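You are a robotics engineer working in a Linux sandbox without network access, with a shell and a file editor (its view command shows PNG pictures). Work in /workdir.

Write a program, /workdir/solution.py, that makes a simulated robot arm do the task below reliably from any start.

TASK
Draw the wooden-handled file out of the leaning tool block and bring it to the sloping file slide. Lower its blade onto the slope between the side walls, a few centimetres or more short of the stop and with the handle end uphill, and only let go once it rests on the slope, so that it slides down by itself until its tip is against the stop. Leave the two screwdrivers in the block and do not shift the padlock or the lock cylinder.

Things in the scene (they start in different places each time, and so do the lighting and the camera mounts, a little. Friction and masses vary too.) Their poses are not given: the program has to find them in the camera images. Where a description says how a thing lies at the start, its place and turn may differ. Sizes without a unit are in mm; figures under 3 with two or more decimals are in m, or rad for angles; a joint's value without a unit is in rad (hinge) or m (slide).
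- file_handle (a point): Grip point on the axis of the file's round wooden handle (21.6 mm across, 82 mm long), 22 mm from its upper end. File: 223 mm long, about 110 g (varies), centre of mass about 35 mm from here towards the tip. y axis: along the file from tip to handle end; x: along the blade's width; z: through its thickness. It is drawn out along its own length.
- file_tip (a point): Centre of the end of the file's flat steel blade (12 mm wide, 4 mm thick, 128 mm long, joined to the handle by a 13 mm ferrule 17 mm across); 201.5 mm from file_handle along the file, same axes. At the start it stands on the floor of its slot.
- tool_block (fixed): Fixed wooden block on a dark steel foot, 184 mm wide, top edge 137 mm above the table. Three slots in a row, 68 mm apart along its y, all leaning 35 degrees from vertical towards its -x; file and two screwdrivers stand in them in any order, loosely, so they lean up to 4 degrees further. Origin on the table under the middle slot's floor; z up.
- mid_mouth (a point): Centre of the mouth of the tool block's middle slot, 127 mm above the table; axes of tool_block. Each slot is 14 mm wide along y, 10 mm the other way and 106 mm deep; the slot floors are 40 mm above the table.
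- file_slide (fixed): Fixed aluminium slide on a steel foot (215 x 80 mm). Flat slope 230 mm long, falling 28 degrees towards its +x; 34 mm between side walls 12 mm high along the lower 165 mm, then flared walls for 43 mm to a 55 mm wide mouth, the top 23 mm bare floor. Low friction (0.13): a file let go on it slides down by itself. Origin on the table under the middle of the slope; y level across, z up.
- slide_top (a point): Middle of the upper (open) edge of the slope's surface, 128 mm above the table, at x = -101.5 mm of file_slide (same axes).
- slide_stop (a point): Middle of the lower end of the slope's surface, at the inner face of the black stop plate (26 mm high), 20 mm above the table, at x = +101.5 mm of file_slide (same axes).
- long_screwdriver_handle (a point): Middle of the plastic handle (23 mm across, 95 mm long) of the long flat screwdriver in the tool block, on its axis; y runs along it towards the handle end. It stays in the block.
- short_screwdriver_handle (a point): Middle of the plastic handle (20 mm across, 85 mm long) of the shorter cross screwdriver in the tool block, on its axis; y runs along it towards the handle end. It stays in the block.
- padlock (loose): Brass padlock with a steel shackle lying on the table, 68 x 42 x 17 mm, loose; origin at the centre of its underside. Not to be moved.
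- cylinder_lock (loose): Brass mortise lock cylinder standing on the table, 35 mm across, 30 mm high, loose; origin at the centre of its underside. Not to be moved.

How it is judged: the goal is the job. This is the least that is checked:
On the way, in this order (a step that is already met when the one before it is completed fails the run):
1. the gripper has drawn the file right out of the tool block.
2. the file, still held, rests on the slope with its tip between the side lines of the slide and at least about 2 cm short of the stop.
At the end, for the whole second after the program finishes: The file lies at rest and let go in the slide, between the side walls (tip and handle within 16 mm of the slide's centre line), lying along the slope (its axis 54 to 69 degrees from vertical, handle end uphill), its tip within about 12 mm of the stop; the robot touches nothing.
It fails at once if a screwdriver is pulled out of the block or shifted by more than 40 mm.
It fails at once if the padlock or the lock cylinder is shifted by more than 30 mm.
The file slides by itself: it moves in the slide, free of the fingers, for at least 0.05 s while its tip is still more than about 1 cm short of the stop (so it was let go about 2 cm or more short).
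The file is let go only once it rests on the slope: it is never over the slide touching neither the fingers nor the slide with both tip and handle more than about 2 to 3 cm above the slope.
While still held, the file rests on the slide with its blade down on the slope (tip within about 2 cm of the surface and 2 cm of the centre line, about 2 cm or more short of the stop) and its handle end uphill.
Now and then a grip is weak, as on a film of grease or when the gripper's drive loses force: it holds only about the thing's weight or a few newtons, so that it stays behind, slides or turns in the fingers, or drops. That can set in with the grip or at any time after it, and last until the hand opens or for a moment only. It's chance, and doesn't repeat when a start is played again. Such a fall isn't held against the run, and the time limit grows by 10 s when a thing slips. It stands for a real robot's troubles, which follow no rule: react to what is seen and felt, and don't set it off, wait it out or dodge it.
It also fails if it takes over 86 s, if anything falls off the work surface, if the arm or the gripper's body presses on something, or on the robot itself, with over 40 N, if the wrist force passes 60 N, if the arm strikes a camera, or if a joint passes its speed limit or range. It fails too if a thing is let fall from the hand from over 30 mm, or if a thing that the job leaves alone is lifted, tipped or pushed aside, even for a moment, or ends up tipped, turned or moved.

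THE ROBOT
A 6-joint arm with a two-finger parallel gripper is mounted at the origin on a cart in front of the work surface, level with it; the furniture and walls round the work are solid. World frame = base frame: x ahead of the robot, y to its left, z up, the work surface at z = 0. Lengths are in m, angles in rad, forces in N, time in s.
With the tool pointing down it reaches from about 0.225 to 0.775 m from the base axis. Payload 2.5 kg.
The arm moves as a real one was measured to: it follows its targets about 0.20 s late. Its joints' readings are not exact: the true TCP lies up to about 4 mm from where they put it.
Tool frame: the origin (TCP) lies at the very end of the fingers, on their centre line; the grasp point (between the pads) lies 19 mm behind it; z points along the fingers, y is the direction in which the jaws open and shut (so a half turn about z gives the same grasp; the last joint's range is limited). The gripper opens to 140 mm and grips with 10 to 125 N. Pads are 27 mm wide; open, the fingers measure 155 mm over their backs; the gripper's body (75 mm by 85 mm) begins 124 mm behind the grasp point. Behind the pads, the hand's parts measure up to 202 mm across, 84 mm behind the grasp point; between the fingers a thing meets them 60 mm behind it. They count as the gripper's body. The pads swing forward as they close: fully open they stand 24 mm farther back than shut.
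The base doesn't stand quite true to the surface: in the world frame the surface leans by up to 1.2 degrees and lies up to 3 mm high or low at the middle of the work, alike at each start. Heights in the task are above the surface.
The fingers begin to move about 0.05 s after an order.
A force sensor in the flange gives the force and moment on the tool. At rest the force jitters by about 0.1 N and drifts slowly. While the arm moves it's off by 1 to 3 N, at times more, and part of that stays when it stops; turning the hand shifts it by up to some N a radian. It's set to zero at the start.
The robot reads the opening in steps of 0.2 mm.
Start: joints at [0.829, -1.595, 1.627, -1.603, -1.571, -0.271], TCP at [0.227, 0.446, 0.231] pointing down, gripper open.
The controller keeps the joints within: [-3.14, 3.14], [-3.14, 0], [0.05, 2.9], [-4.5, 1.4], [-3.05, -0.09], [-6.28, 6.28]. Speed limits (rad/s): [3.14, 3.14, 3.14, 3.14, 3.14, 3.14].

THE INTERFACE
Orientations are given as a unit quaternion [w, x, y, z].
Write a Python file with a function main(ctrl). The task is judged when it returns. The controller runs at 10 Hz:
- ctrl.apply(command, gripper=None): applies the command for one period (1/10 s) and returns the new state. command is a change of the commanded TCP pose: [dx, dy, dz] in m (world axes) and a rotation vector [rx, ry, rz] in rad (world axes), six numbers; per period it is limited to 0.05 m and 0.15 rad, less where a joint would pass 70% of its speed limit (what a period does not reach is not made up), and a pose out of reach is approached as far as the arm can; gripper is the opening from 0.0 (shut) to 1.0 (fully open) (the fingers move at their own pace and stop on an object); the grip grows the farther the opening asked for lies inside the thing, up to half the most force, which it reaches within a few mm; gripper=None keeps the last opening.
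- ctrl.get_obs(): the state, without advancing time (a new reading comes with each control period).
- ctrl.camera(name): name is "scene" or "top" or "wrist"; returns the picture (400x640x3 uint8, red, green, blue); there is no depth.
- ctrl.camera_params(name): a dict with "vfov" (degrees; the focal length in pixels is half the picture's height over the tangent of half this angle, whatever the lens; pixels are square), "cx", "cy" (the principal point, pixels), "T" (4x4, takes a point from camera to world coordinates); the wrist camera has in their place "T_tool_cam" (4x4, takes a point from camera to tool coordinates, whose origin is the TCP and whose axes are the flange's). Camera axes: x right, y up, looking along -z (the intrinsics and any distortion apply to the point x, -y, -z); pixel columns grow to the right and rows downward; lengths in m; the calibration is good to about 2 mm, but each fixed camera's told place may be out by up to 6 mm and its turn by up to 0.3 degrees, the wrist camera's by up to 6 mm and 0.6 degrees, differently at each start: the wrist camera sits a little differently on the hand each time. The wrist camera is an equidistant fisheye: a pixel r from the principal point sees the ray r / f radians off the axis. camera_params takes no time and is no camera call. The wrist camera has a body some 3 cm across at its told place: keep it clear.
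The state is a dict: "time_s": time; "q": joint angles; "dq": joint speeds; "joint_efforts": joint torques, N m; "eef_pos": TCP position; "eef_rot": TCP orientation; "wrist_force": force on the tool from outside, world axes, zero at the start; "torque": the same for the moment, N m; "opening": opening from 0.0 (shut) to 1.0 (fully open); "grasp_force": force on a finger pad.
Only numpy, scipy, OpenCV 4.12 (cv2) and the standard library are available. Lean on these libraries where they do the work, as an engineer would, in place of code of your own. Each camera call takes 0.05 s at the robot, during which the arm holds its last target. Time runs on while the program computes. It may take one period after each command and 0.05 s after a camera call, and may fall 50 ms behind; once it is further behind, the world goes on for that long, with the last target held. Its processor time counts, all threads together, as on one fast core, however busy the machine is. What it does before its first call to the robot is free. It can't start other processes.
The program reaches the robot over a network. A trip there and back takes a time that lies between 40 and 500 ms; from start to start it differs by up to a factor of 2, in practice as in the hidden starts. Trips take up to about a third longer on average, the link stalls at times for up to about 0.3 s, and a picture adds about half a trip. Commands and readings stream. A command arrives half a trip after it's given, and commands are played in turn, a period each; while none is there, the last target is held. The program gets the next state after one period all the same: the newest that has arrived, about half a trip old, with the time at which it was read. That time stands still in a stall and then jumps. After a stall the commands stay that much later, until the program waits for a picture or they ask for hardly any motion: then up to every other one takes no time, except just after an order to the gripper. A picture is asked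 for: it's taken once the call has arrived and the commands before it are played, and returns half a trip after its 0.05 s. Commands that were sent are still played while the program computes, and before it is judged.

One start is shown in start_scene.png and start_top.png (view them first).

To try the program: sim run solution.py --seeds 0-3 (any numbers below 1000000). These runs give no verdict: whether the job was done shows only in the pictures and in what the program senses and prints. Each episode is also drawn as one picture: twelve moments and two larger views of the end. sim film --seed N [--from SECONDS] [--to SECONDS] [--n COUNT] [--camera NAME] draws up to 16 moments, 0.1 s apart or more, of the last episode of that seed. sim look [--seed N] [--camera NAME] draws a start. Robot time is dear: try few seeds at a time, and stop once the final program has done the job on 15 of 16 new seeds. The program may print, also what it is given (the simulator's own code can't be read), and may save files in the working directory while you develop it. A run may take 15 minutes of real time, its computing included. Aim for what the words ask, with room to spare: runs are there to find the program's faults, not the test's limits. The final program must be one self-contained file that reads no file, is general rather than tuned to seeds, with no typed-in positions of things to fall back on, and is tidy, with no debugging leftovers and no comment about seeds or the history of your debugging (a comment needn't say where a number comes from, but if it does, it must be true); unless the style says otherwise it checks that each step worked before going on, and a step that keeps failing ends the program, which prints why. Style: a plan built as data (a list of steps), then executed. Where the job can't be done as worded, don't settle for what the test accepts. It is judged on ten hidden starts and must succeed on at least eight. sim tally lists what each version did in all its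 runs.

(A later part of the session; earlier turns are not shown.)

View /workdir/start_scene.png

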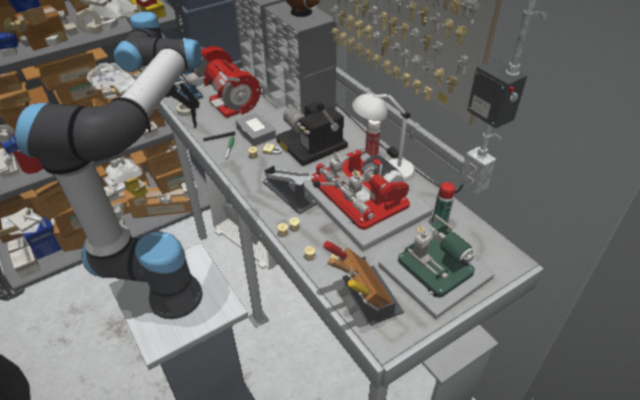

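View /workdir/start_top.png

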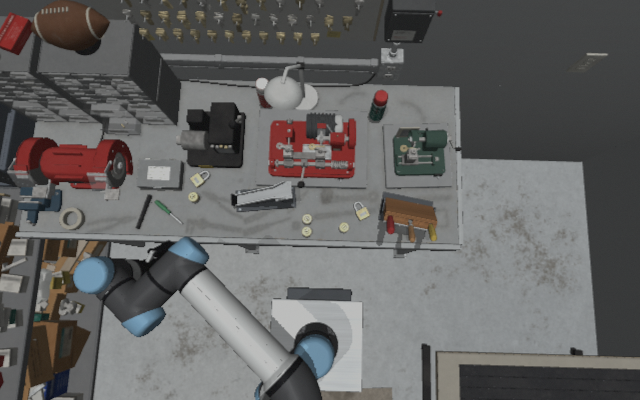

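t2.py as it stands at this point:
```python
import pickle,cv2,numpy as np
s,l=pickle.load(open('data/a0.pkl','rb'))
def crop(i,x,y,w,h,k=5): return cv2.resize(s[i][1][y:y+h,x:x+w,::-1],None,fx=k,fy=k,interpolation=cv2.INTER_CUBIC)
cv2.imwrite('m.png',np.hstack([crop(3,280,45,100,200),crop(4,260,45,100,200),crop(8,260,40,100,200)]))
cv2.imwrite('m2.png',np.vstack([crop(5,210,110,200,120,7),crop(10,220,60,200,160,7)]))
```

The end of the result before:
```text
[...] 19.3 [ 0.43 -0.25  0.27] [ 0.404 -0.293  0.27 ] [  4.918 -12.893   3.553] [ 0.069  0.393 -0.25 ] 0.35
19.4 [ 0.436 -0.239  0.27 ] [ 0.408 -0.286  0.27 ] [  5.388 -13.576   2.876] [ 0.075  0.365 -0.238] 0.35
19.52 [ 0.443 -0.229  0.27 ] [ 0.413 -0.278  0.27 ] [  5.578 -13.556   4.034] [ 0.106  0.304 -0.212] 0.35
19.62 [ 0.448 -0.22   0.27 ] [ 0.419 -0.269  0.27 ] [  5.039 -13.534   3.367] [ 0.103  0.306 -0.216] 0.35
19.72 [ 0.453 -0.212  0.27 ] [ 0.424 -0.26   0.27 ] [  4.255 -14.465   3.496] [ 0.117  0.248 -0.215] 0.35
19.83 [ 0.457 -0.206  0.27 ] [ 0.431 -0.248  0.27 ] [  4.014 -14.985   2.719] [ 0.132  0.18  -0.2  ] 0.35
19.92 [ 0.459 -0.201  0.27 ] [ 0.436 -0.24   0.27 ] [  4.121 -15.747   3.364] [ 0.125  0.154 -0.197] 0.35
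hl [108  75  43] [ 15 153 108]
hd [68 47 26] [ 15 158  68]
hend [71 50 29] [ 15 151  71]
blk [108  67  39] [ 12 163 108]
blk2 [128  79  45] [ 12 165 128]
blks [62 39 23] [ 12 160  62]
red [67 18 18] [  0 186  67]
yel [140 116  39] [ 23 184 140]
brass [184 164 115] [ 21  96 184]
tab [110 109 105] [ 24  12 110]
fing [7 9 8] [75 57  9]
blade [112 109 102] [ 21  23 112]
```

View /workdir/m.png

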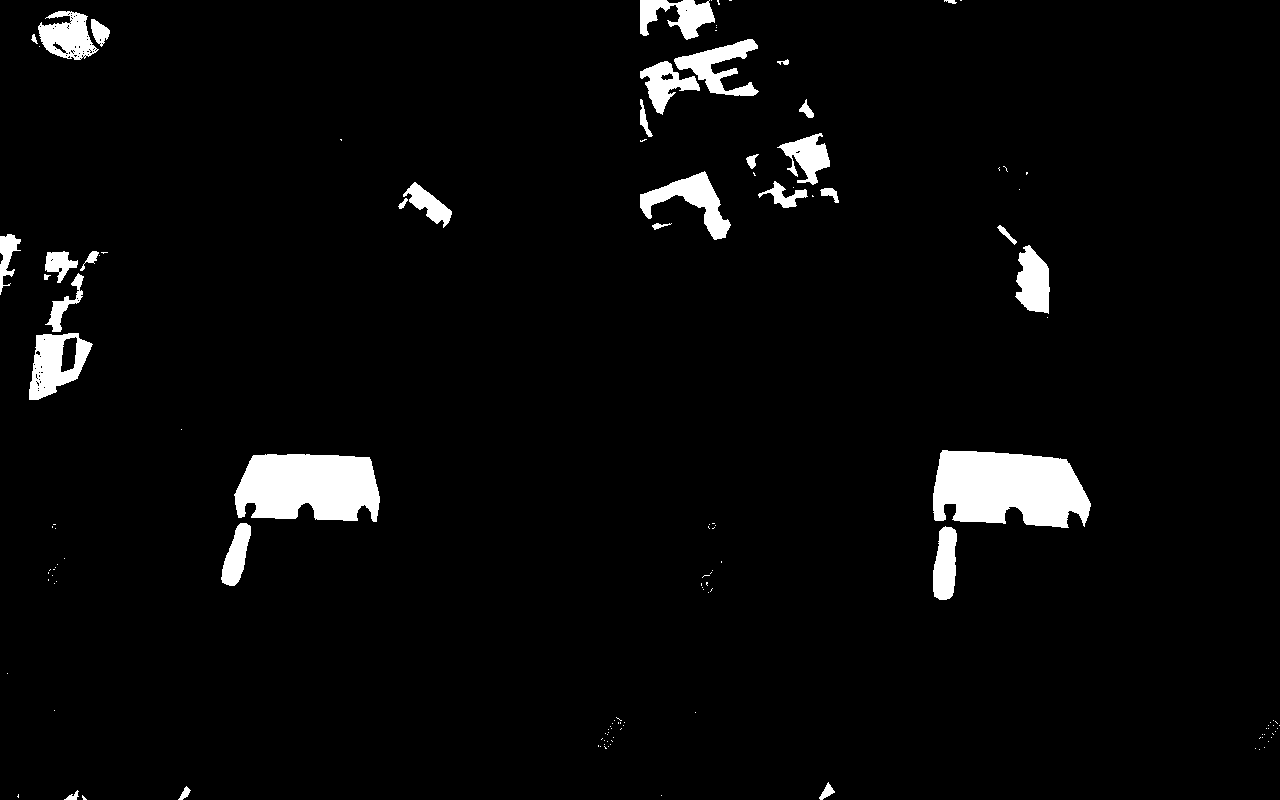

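```bash
cd /workdir; cat > vis.py <<'E'
import cv2, numpy as np
from scipy.ndimage import map_coordinates
from scipy.optimize import least_squares
from scipy.spatial.transform import Rotation as Rot
def unit(v): return v/np.linalg.norm(v,axis=-1,keepdims=True)
def pose(R,p):
    T=np.eye(4);T[:3,:3]=R.as_matrix();T[:3,3]=p;return T
def apply(T,P): return P@T[:3,:3].T+T[:3,3]
class View:
    def __init__(s,im,p,T):
        s.im=im;s.T=T;s.f=200/np.tan(np.radians(p['vfov'])/2);s.c=np.array([p['cx'],p['cy']]);s.fish='T_tool_cam' in p
        s.eye=T[:3,3]
        h=cv2.cvtColor(im,cv2.COLOR_RGB2HSV)
        s.wood=cv2.inRange(h,(7,100,25),(18,255,255)).astype('f4')/255
        s.light=np.log(im.mean(2,dtype='f4')+25)
    def project(s,P):
        c=(P-s.T[:3,3])@s.T[:3,:3]*[1,-1,-1]
        if s.fish:
            r=np.hypot(c[...,0],c[...,1])+1e-12;k=np.arctan2(r,c[...,2])/r
        else:k=1/c[...,2]
        return s.c+s.f*c[...,:2]*k[...,None]
def sample(im,uv): return map_coordinates(im,[uv[...,1],uv[...,0]],order=1,mode='nearest')
def fit(views,feat,model,x0,sig,reaches,th=.15):
    x=np.array(x0,float);x0=x.copy()
    for R in reaches:
        M=[]
        for v in views:
            P,N=model(x,v);uv=v.project(P);n=unit(v.project(P+1e-4*N)-uv)
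            t=np.arange(-R-1,R+1.01,.5)
            pr=sample(getattr(v,feat),uv[:,None]+t[:,None]*n[:,None])
            g=pr[:,:-4]-pr[:,4:];t=t[2:-2]
            k=(g*(1-.4*(t/R)**2)).argmax(1);best=g[np.arange(len(g)),k]
            w=np.clip(g-.5*best[:,None],0,None)*(abs(t-t[k,None])<=1.5)+1e-9
            M.append((uv+n*((w@t)/w.sum(1))[:,None],n,best>th))
        def res(x):
            return np.concatenate([((v.project(model(x,v)[0])-m)*n).sum(1)[ok] for v,(m,n,ok) in zip(views,M)]+[(x-x0)/sig])
        x=least_squares(res,x,x_scale=sig,loss='cauchy',f_scale=max(.7,R/4),max_nfev=12).x
    r=res(x)[:-len(x)]
    return x,(abs(r)<1).sum()/sum(len(m[0]) for m in M)
def draw(v,P,k=4,m=15):
    uv=v.project(P);a=np.maximum(uv.min(0).astype(int)-m,0);b=uv.max(0).astype(int)+m
    im=cv2.resize(v.im[a[1]:b[1],a[0]:b[0],::-1],None,fx=k,fy=k,interpolation=cv2.INTER_CUBIC)
    for u in (uv-a+.5)*k-.5: cv2.circle(im,tuple(np.round(u).astype(int).tolist()),1,(0,255,0),-1)
    return im
def tile(ims,W=1900):
    rows=[[]];w=0
    for i in ims:
        if w+i.shape[1]>W and rows[-1]: rows.append([]);w=0
        rows[-1].append(i[:,:W]);w+=i.shape[1]
    out=[]
    for r in rows:
        h=max(i.shape[0] for i in r);r=np.hstack([np.pad(i,((0,h-i.shape[0]),(0,0),(0,0))) for i in r]);out.append(np.pad(r,((0,0),(0,W-r.shape[1]),(0,0))))
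    return np.vstack(out)
def mkview(sh,dc=np.zeros(3)):
    n,im,p,o=sh
    if n!='wrist': return View(im,p,p['T'])
    C=p['T_tool_cam'].copy();C[:3,3]+=dc
    return View(im,p,pose(Rot.from_quat(o['eef_rot'],scalar_first=True),o['eef_pos'])@C)
def segs(L):
    P=[];N=[]
    for a,b,n,k in L:
        P.append(np.linspace(a,b,k));N.append(np.tile(n,(k,1)))
    return np.vstack(P),np.vstack(N)
E
cat > t3.py <<'E'
from vis import *
import pickle
np.set_printoptions(precision=4,suppress=True,linewidth=200)
S,l=pickle.load(open('data/a0.pkl','rb'))
out=[]
# fingers
def fing(op):
    w=op*.07;back=.1*(np.cos(np.radians(2.8))-np.sqrt(1-(w/.1-.049)**2))
    L=[]
    for s in(1,-1):
        L+=[((.0135,s*(w+.0015),-back),(.0135,s*(w+.006),-back),(0,0,-1),5),((.0135,s*(w+.0073),-back-.001),(.0135,s*(w+.0073),-back-.003),(0,-s,0),3),((.0135,s*w,-back-.002),(.0135,s*w,-back-.02),(0,s,0),8)]
    return segs(L)
for i in (2,3,4,5,7,8,9,10):
    n,im,p,o=S[i];v=View(im,p,p['T_tool_cam']);P,N=fing(o['opening'])
    x,q=fit([v],'light',lambda x,v:(P-x,N),[0,0,0],np.full(3,.003),(10,5,2));print(i,o['opening'],x,q)
    if i in(4,5):out.append(draw(v,P-x,6))
dc=np.array([0,0,0.])
c,s_=np.cos(np.radians(28)),np.sin(np.radians(28))
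def slide(x,v):
    wo,wp,hs,ts,ws=x[4:9]
    L=[((0,-.013,0),(0,.013,0),(-1,0,0),8),((.23,-.026,0),(.23,.026,0),(1,0,0),10),((-ts,-.016,hs),(-ts,.016,hs),(1,0,0),8)]
    for s in(1,-1):
        L+=[((.005,s*wo,.012),(.155,s*wo,.012),(0,s,0),20),((.212,s*wp,0),(.227,s*wp,0),(0,s,0),5),((-.001,s*ws,hs),(-.002,s*ws,hs-.008),(0,-s,0),3)]
    P,N=segs(L);B=np.array([[-c,0,s_],[0,1,0],[s_,0,c]])
    T=pose(Rot.from_euler('z',x[3]),x[:3])
    return apply(T,P@B+[.1015,0,.02]),N@B@T[:3,:3].T
V=[mkview(S[i],dc) for i in (3,4,5)]
x,q=fit(V,'light',slide,[.527,.21,0,1.29,.02,.031,.026,.004,.021],np.array([.02,.02,.01,.1,.002,.002,.002,.002,.002]),(12,8,4,2,2));print(x,q)
out+=[draw(v,slide(x,v)[0]) for v in V+[mkview(S[0])]]
cv2.imwrite('m.png',tile(out))
out=[]
import itertools
def block(x,v):
    n0,n1,a0,w=x[4:8]
    T=pose(Rot.from_euler('ZY',[x[3],-np.radians(35)]),x[:3]+[0,0,.04])
    lo,hi=np.array([-n0,-w,-a0]),np.array([n1,w,.106]);e=apply(np.linalg.inv(T),v.eye)
    L=[]
    for i,j in itertools.combinations(range(3),2):
        for si,sj in itertools.product((0,1),(0,1)):
            f=lambda i,s:e[i]>hi[i] if s else e[i]<lo[i]
            a,b=lo.copy(),hi.copy();a[i]=b[i]=(lo,hi)[si][i];a[j]=b[j]=(lo,hi)[sj][j];n=np.zeros(3);n[i]=2*si-1;n[j]=2*sj-1
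            if f(i,si)!=f(j,sj): L.append((a+.1*(b-a),b-.1*(b-a),n,12))
    P,N=segs(L);N=N@T[:3,:3].T;P=apply(T,P)
    D=np.repeat(np.array([b-a for a,b,_,_ in L]),12,0)@T[:3,:3].T
    M=unit(np.cross(D,P-v.eye));M*=np.sign((M*N).sum(1))[:,None]
    return P,M
V=[mkview(S[i],dc) for i in (6,7,9,10)]
xb,q=fit(V,'wood',block,[.495,-.365,0,-.66,.017,.017,.01,.092],np.array([.02,.02,.01,.1,.005,.005,.005,.002]),(20,12,8,4,2));print(xb,q)
out+=[draw(v,block(xb,v)[0],3) for v in V+[mkview(S[0]),mkview(S[1])]]
Ss=np.array([.141,.15,.16,.17,.18,.19,.2,.21,.217,.223])
def handle(x,v):
    u=Rot.from_euler('ZY',[x[3],-x[4]]).apply([0,0,1]);r=x[5:]
    C=x[:3]+(Ss-.2015)[:,None]*u;d=unit(v.eye-x[:3]);n=unit(np.cross(u,d));m=np.cross(n,u)
    ph=np.linspace(-1,1,7)[:,None]
    a=np.sin(ph)*n+np.cos(ph)*m;b=np.sin(ph)*n-np.sign(d@u)*np.cos(ph)*m
    up=unit(u-d*(d@u))
    P=np.vstack([(C+r[:,None]*n)[1:-1],(C-r[:,None]*n)[1:-1],C[0]+r[0]*a,C[-1]+r[-1]*b])
    N=np.vstack([np.tile(n,(8,1)),np.tile(-n,(8,1)),np.sin(ph)*n*.7-up*np.cos(ph),np.sin(ph)*n*.7+up*np.cos(ph)])
    return P,N
T=pose(Rot.from_euler('z',xb[3]),xb[:3]);g=apply(T,np.array([-.2015*np.sin(.66),.068,.04+.2015*np.cos(.66)]));print(g)
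V=[mkview(S[i],dc) for i in (6,7,8,9,10)]
x,q=fit(V,'wood',handle,[*g,xb[3],.66]+[.009]*10,np.array([.01,.01,.01,.1,.1]+[.002]*10),(12,8,4,2,2));print(x,q)
out+=[draw(v,handle(x,v)[0],5) for v in V]
cv2.imwrite('m2.png',tile(out))
E
python3 t3.py
```

View /workdir/m.png

View /workdir/m2.png

```text
2 1.0006857142857142 [ 0.0191  0.0012 -0.0098] 0.28125
3 1.0006857142857142 [-0.0045 -0.004   0.0003] 0.25
4 0.3496714285714286 [ 0.0067 -0.0008 -0.0029] 0.8125
5 0.15067142857142857 [ 0.0065 -0.0009 -0.0032] 0.90625
7 0.3496714285714286 [ 0.0068 -0.0007 -0.0032] 0.75
8 0.3496714285714286 [ 0.0055 -0.0008  0.0002] 0.78125
9 0.3496714285714286 [ 0.0067 -0.0011 -0.003 ] 0.78125
10 0.3496714285714286 [ 0.0019 -0.0031  0.0128] 0.5625
[ 0.5266  0.2137 -0.0296  1.2718  0.0226  0.0324  0.0434 -0.0043  0.0211] 0.5772357723577236
[ 0.5194 -0.3665 -0.0032 -0.6908  0.0176  0.0175  0.017   0.0875] 0.7291666666666666
[ 0.4675 -0.2354  0.196 ]
[ 0.4669 -0.2321  0.198  -0.7021  0.6695  0.009   0.0088  0.0084  0.0087  0.0092  0.0098  0.0099  0.0099  0.0091  0.0054] 0.7666666666666667
```

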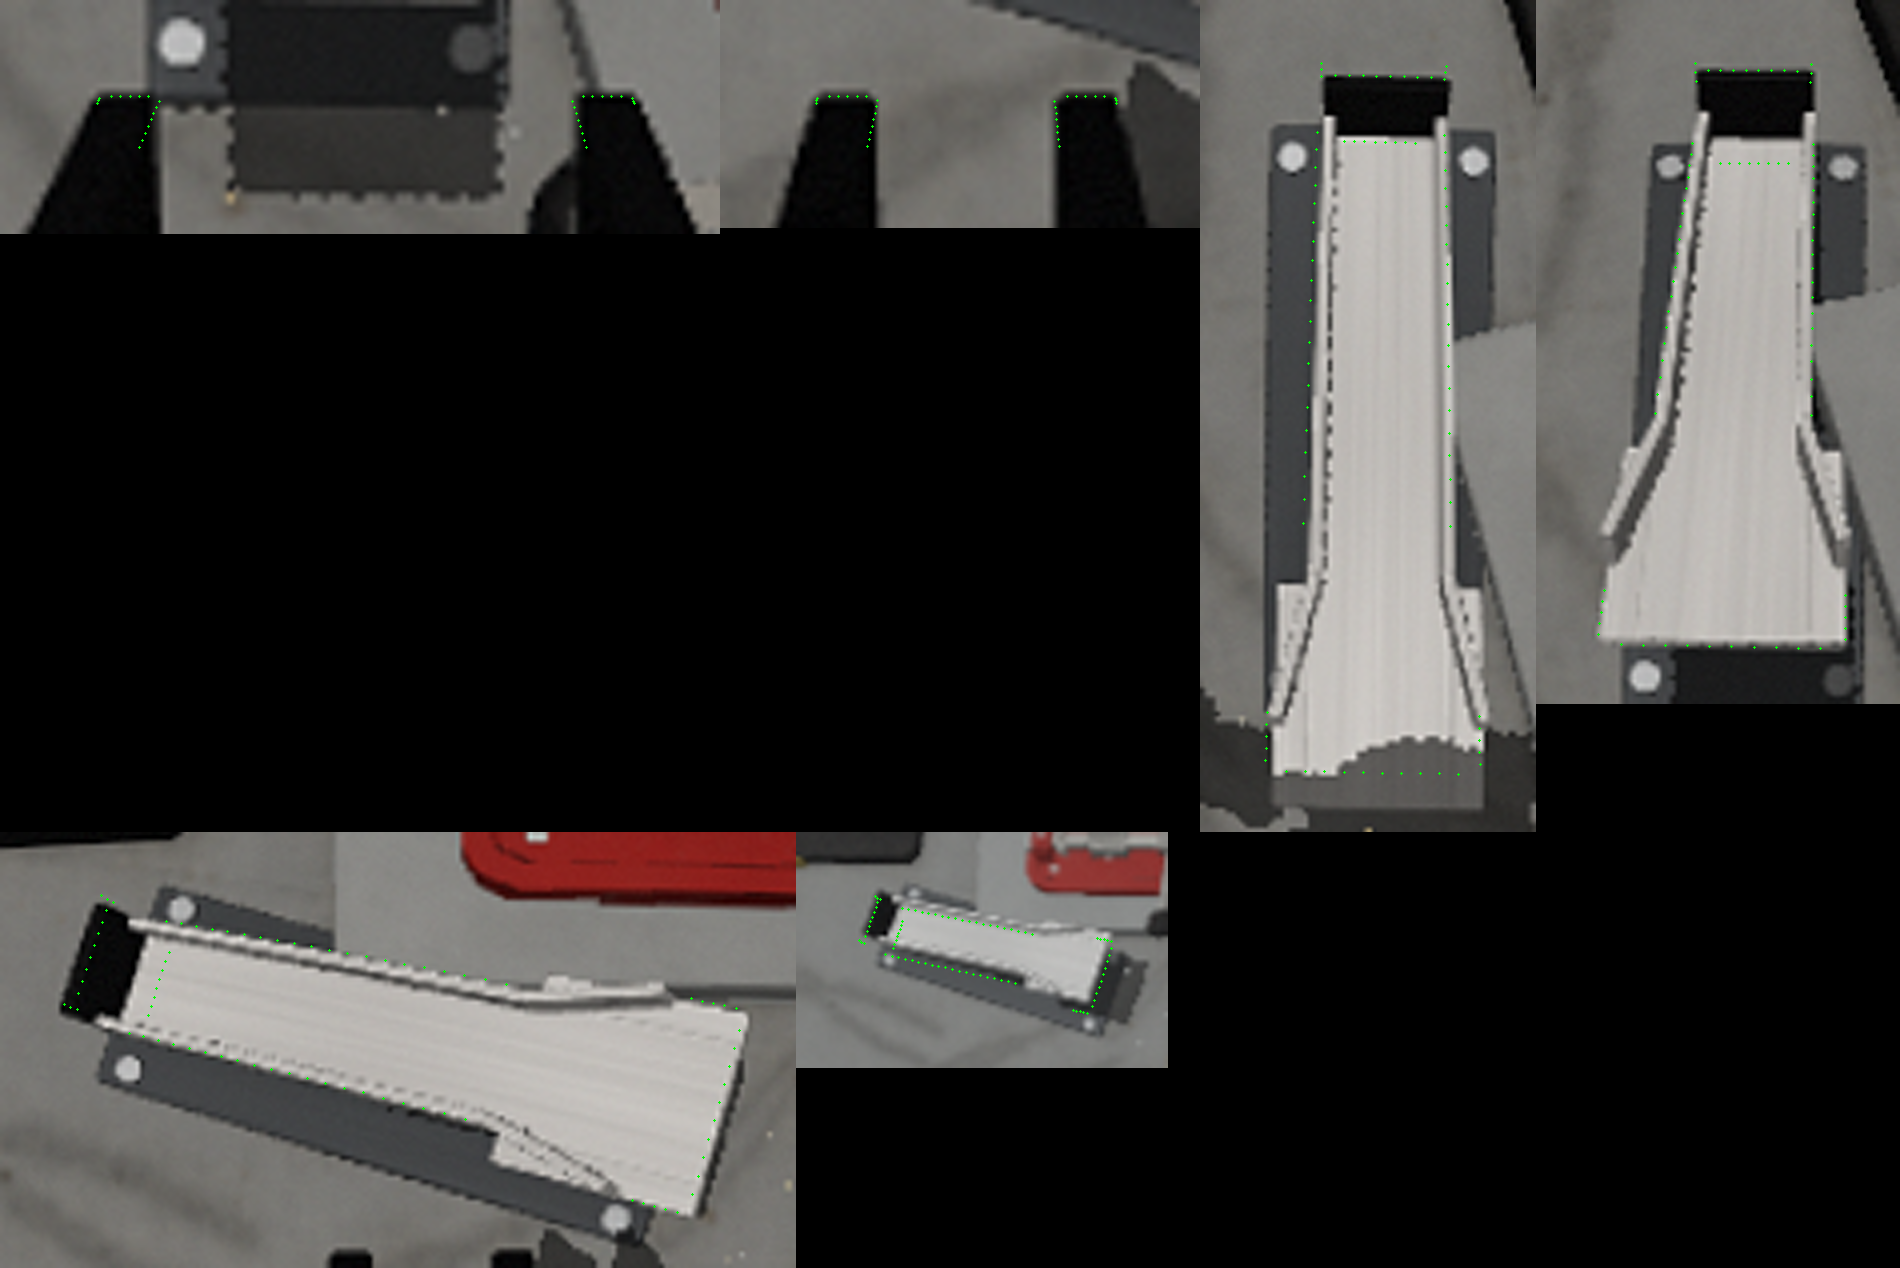

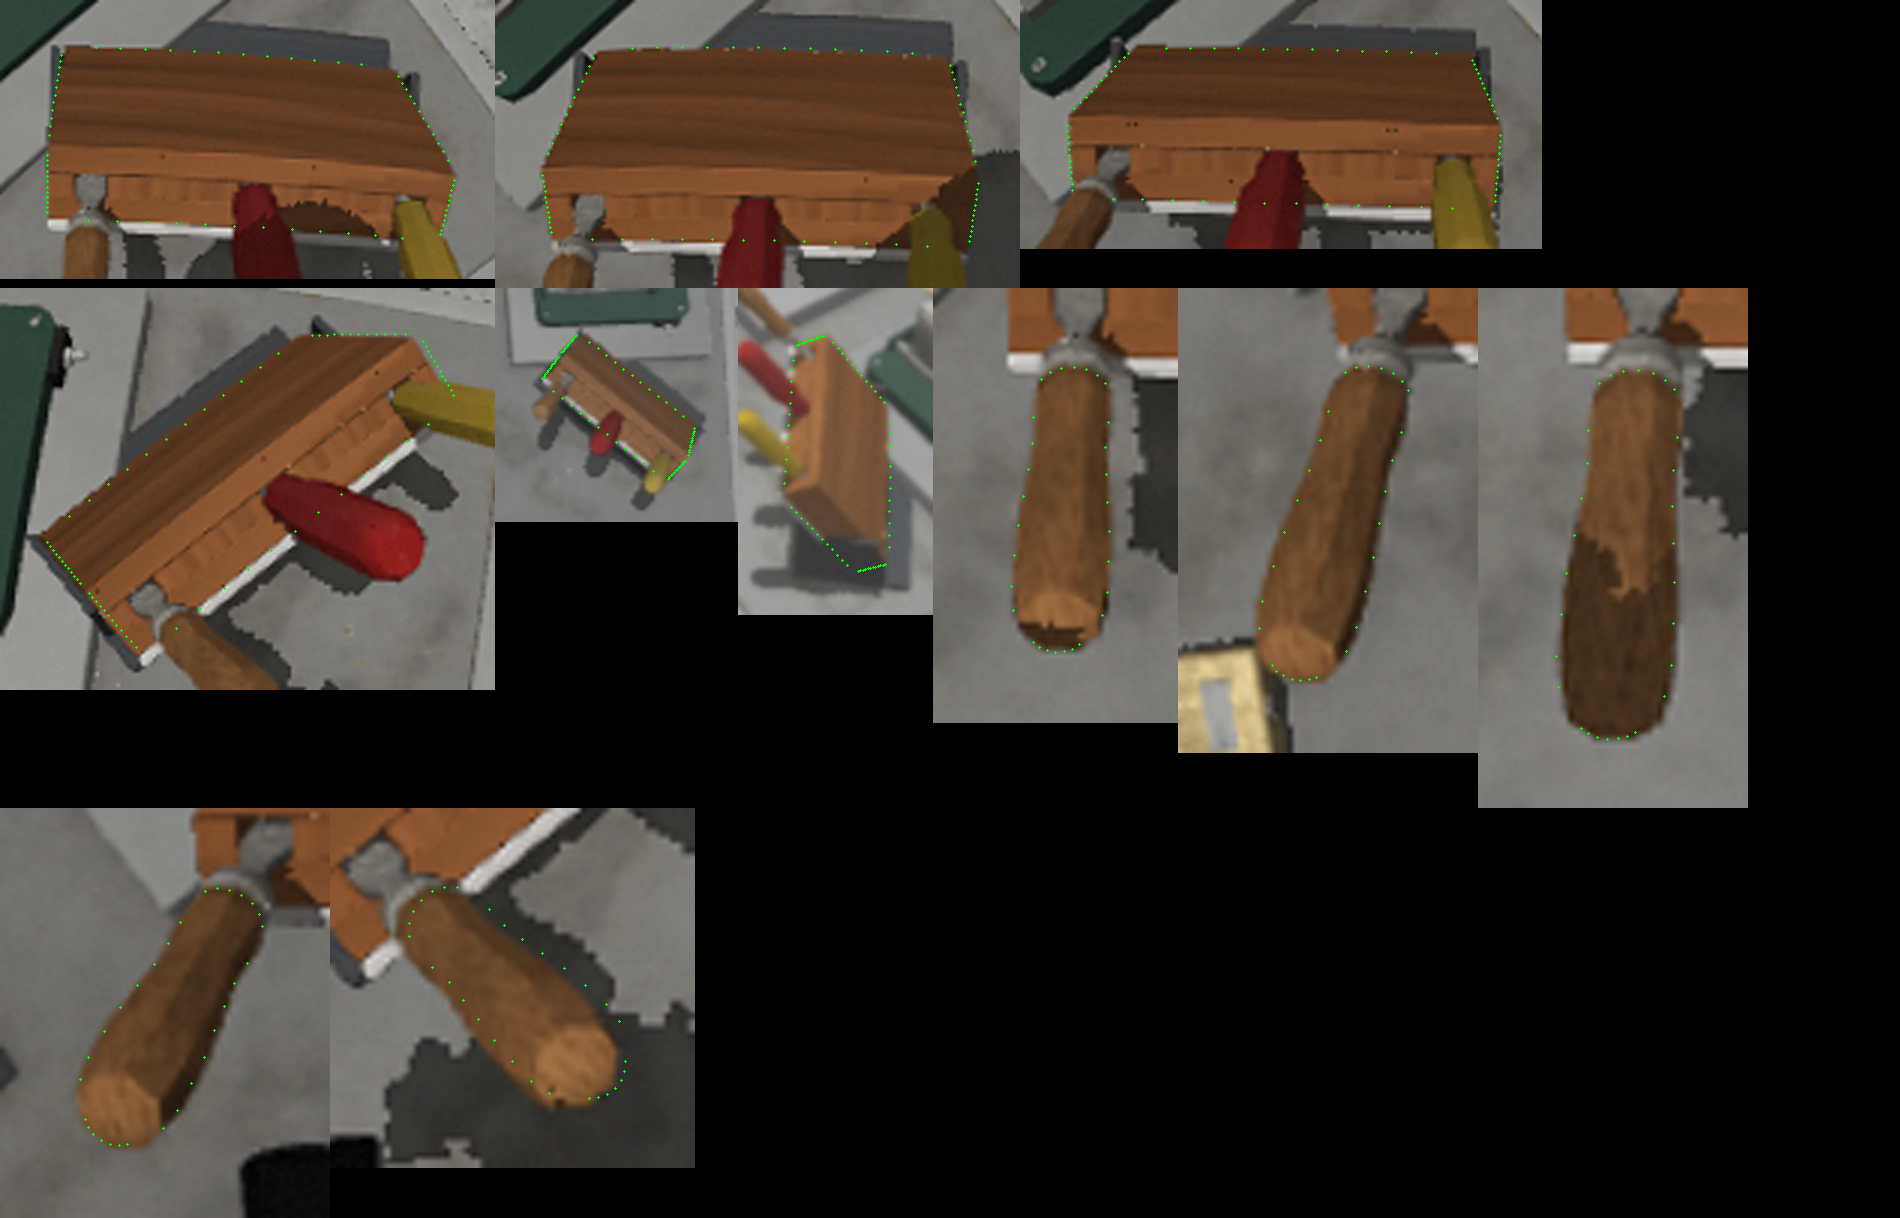

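```bash
cd /workdir; cat > t4.py <<'E'
exec(open('t3.py').read().replace("print(","(lambda *a:0)(").replace("cv2.imwrite","(lambda *a:0)"))
xh=x.copy()
def slide(x,v):
    wo,wp,hs,ts,ws,s0,zf,wf,lf=x[4:13]
    L=[((0,-.013,0),(0,.013,0),(-1,0,0),8),((.23,-.026,0),(.23,.026,0),(1,0,0),10),((-ts,-.016,hs),(-ts,.016,hs),(1,0,0),8)]
    for s in(1,-1):
        L+=[((.005,s*wo,.012),(.155,s*wo,.012),(0,s,0),20),((.212,s*wp,0),(.227,s*wp,0),(0,s,0),5),((-.001,s*ws,hs),(-.002,s*ws,hs-.008),(0,-s,0),3),((s0,s*.024,0),(s0,s*.028,0),(-1,0,0),2)]
    P,N=segs(L);B=np.array([[-c,0,s_],[0,1,0],[s_,0,c]])
    P=P@B+[.1015,0,.02];N=N@B
    L=[]
    for s in(1,-1):
        L+=[((.1,s*wf,zf),(.03,s*wf,zf),(0,-s,0),8),((lf,s*.028,zf),(lf,s*.037,zf),(-1,0,0),3)]
    P2,N2=segs(L);P=np.vstack([P,P2]);N=np.vstack([N,N2])
    T=pose(Rot.from_euler('z',x[3]),x[:3])
    return apply(T,P),N@T[:3,:3].T
V=[mkview(S[i]) for i in (4,5,3)]
sg=np.array([.01,.01,.003,.1]+[1e-5]*9)
x0=[.522,.208,0,1.28,.02,.031,.026,.005,.021,.165,.006,.04,.1075]
xs,q=fit(V[:2],'light',slide,x0,sg,(8,4,2));print(xs,q)
items=[(i,'light',slide,0) for i in (3,4,5)]+[(i,'wood',block,1) for i in (6,7,8,9,10)]+[(i,'wood',handle,2) for i in (6,7,8,9,10)]
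X=np.r_[xs,xb,xh,np.zeros(6)];X0=X.copy();sl=[slice(0,13),slice(13,21),slice(21,36)]
sig=np.r_[[.01,.01,.01,.1],[.002]*9,[.01,.01,.01,.1],[.003]*4,[.01,.01,.01,.1,.1],[.002]*10,[.004]*3,[.007]*3]
Vs={i:mkview(S[i]) for i in range(3,11)};T0={i:Vs[i].T.copy() for i in Vs}
def setc(X):
    for i,v in Vs.items(): v.T=T0[i]@pose(Rot.from_rotvec(X[-3:]),X[-6:-3]);v.eye=v.T[:3,3]
for R in (6,4,3,2,2):
    M=[];setc(X)
    for i,f,m,k in items:
        v=Vs[i];P,N=m(X[sl[k]],v);uv=v.project(P);n=unit(v.project(P+1e-4*N)-uv);t=np.arange(-R-1,R+1.01,.5)
        pr=sample(getattr(v,f),uv[:,None]+t[:,None]*n[:,None]);g=pr[:,:-4]-pr[:,4:];t=t[2:-2]
        kk=g.argmax(1);best=g.max(1);w=np.clip(g-.5*best[:,None],0,None)*(abs(t-t[kk,None])<=1.5)+1e-9
        M.append((uv+n*((w@t)/w.sum(1))[:,None],n,best>.15))
    def res(X):
        setc(X);return np.concatenate([((Vs[i].project(m(X[sl[k]],Vs[i])[0])-a)*n).sum(1)[ok] for (i,f,m,k),(a,n,ok) in zip(items,M)]+[(X-X0)/sig])
    X=least_squares(res,X,x_scale=sig,loss='cauchy',f_scale=.7,max_nfev=15).x
print([X[s] for s in sl],X[-6:],np.median(abs(res(X))))
C=S[4][2]['T_tool_cam']@pose(Rot.from_rotvec(X[-3:]),X[-6:-3]);print(C)
def fing(op):
    w=op*.07;back=.1*(np.cos(np.radians(2.8))-np.sqrt(1-(w/.1-.049)**2))
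    L=[]
    for s in(1,-1):
        L+=[((.0135,s*(w+.0015),-back),(.0135,s*(w+.006),-back),(0,0,-1),5),((.0135,s*(w+.0075),-back-.001),(.0135,s*(w+.0075),-back-.003),(0,-s,0),3),((.011,s*w,-back),(-.011,s*w,-back),(0,s,0),8)]
    return segs(L)
out=[]
for i in (4,5,7,8,9,10):
    n,im,p,o=S[i];v=View(im,p,C);P,N=fing(o['opening'])
    x,q=fit([v],'light',lambda x,v:(P-x,N),[0,0,0],np.full(3,.003),(10,5,2));print(i,o['opening'],x,q)
    if i in(4,5):out.append(draw(v,P,6))
out+=[draw(Vs[i],slide(X[:13],Vs[i])[0]) for i in (3,4,5)]
cv2.imwrite('m.png',tile(out))
E
python3 t4.py
```

View /workdir/m.png

```text
[ 0.5278  0.221  -0.021   1.2678  0.02    0.031   0.026   0.005   0.021   0.165   0.006   0.04    0.1075] 0.5370370370370371
[array([ 0.5292,  0.2163, -0.0048,  1.2648,  0.0211,  0.0303,  0.0253,  0.0069,  0.0208,  0.1637,  0.0051,  0.0407,  0.1082]), array([ 0.5218, -0.3705,  0.001 , -0.7042,  0.0175,  0.0179,  0.0146,  0.0867]), array([ 0.4726, -0.2378,  0.2003, -0.7169,  0.6804,  0.0062,  0.0088,  0.0084,  0.0084,  0.0091,  0.0097,  0.0102,  0.0099,  0.0094,  0.0076])] [-0.0009  0.0065  0.0014 -0.0022 -0.0031 -0.0063] 0.2499254254664471
[[-0.0054  0.975   0.2221  0.0789]
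 [ 1.      0.0062 -0.0031  0.0041]
 [-0.0044  0.2221 -0.975  -0.2231]
 [ 0.      0.      0.      1.    ]]
4 0.3496714285714286 [-0.0006 -0.0003  0.0003] 0.75
5 0.15067142857142857 [-0.0006 -0.0005 -0.    ] 1.0
7 0.3496714285714286 [-0.001  -0.0005  0.0015] 0.96875
8 0.3496714285714286 [-0.0011 -0.0005  0.0017] 1.0
9 0.3496714285714286 [-0.0011 -0.0006  0.0018] 1.0
10 0.3496714285714286 [-0.0011 -0.0005  0.0018] 1.0
```

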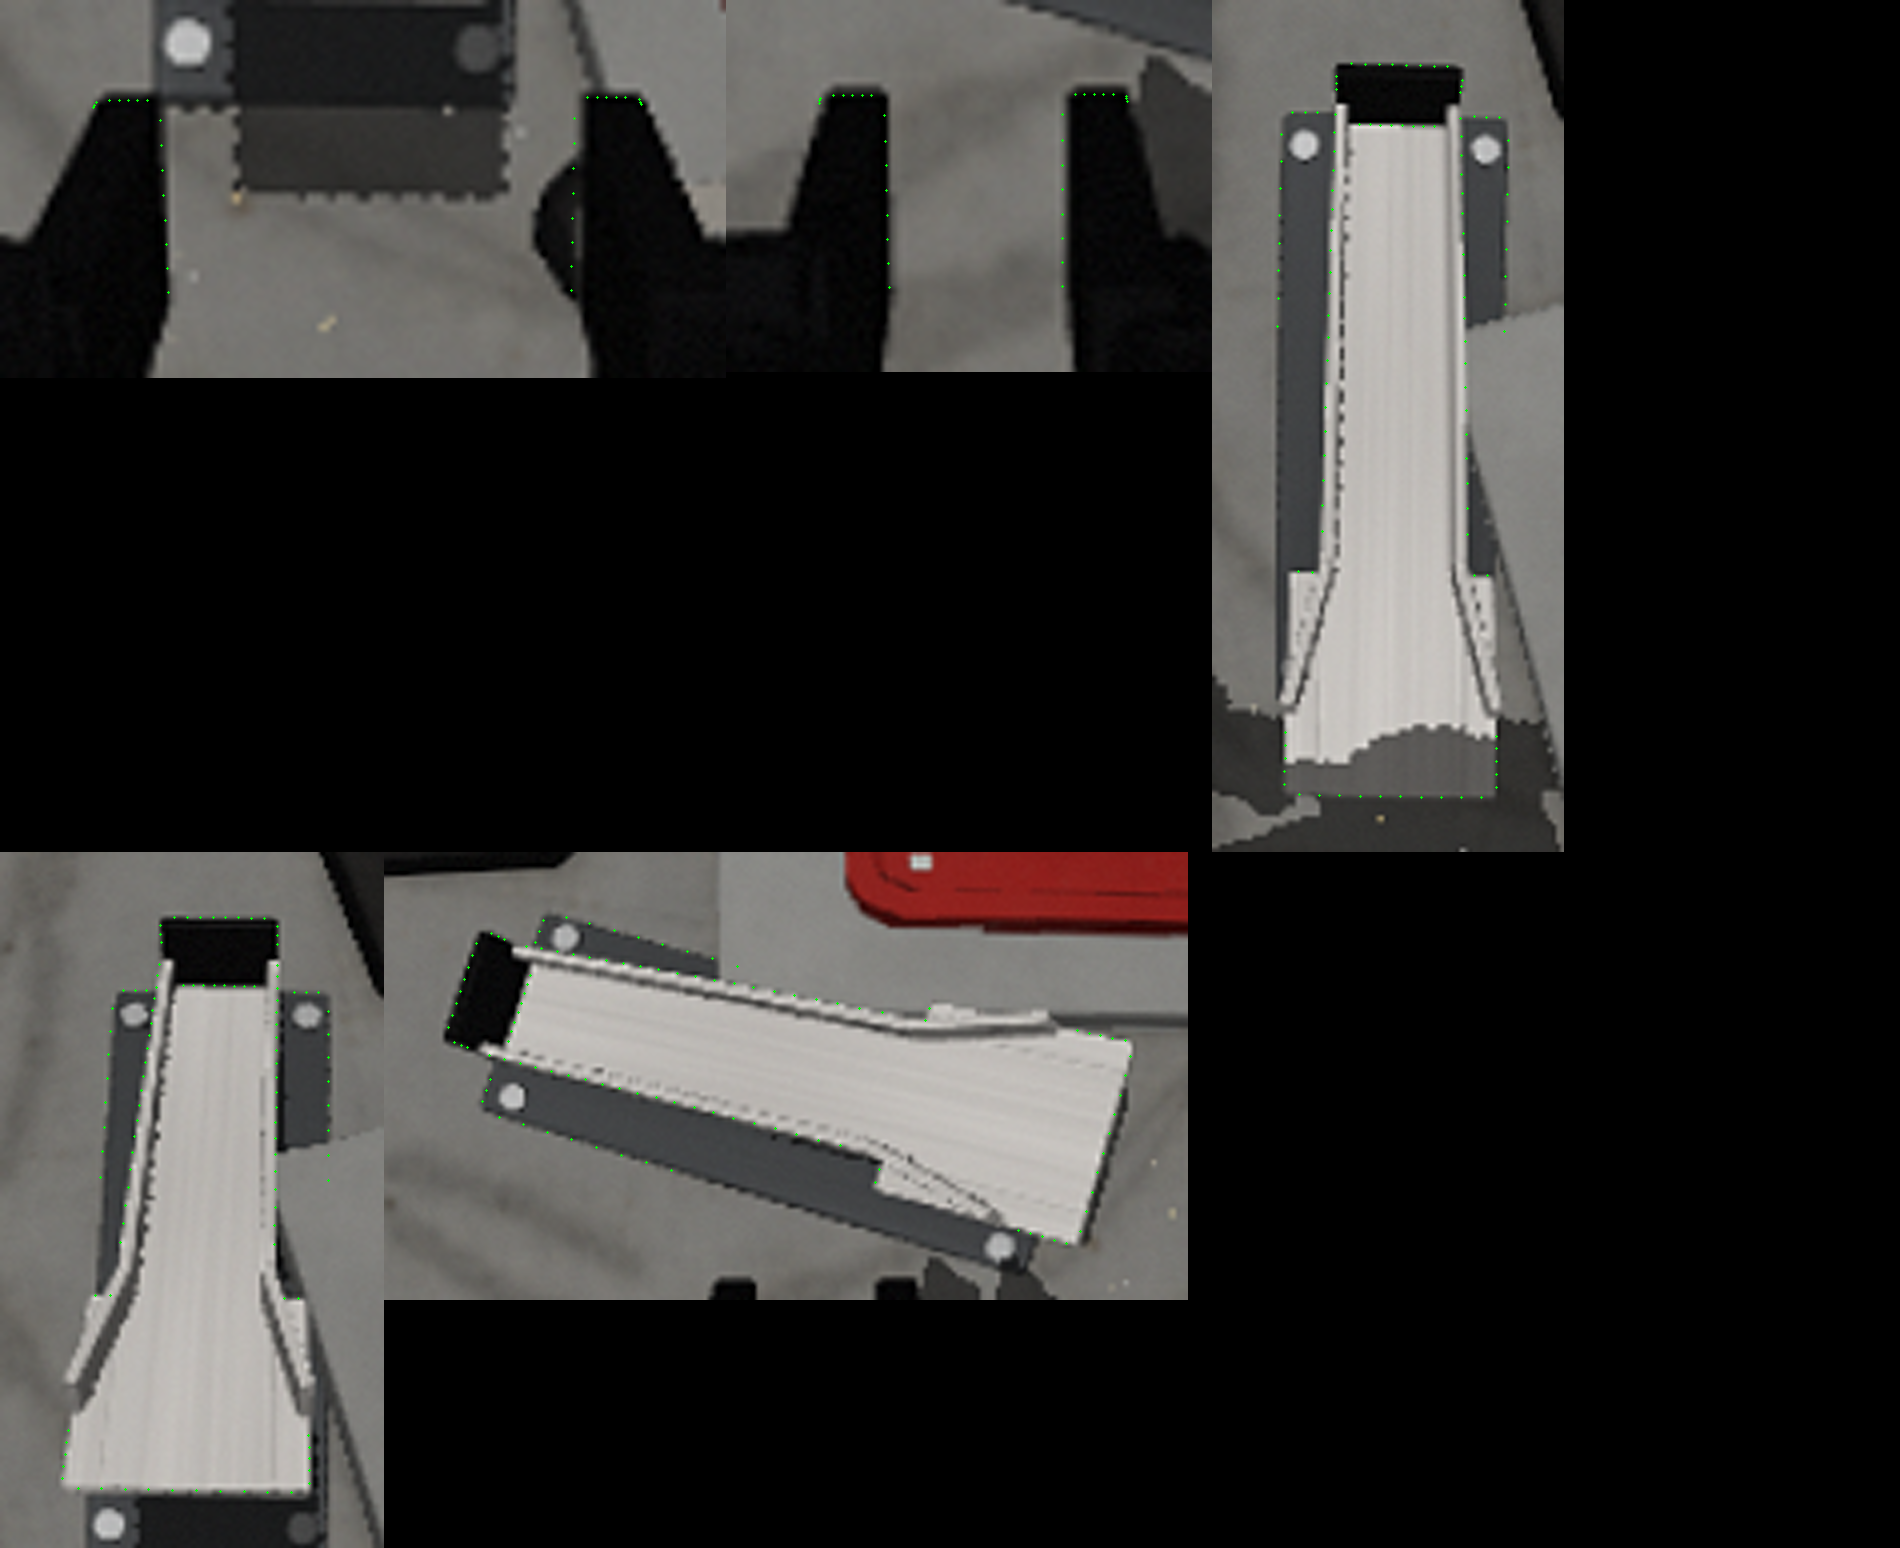

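```bash
cd /workdir; mkdir -p tops; for s in $(seq 0 23); do f=$(sim look --seed $s --camera top | sed 's/picture: //'); cp $f tops/$s.png; done
python3 -c "
import cv2,numpy as np
c=[cv2.resize(cv2.imread(f'tops/{i}.png')[160:250,210:470],None,fx=1.85,fy=1.85,interpolation=cv2.INTER_CUBIC) for i in range(24)]
cv2.imwrite('m.png',np.vstack([np.hstack(c[i:i+4]) for i in range(0,24,4)]))
"
```

View /workdir/m.png

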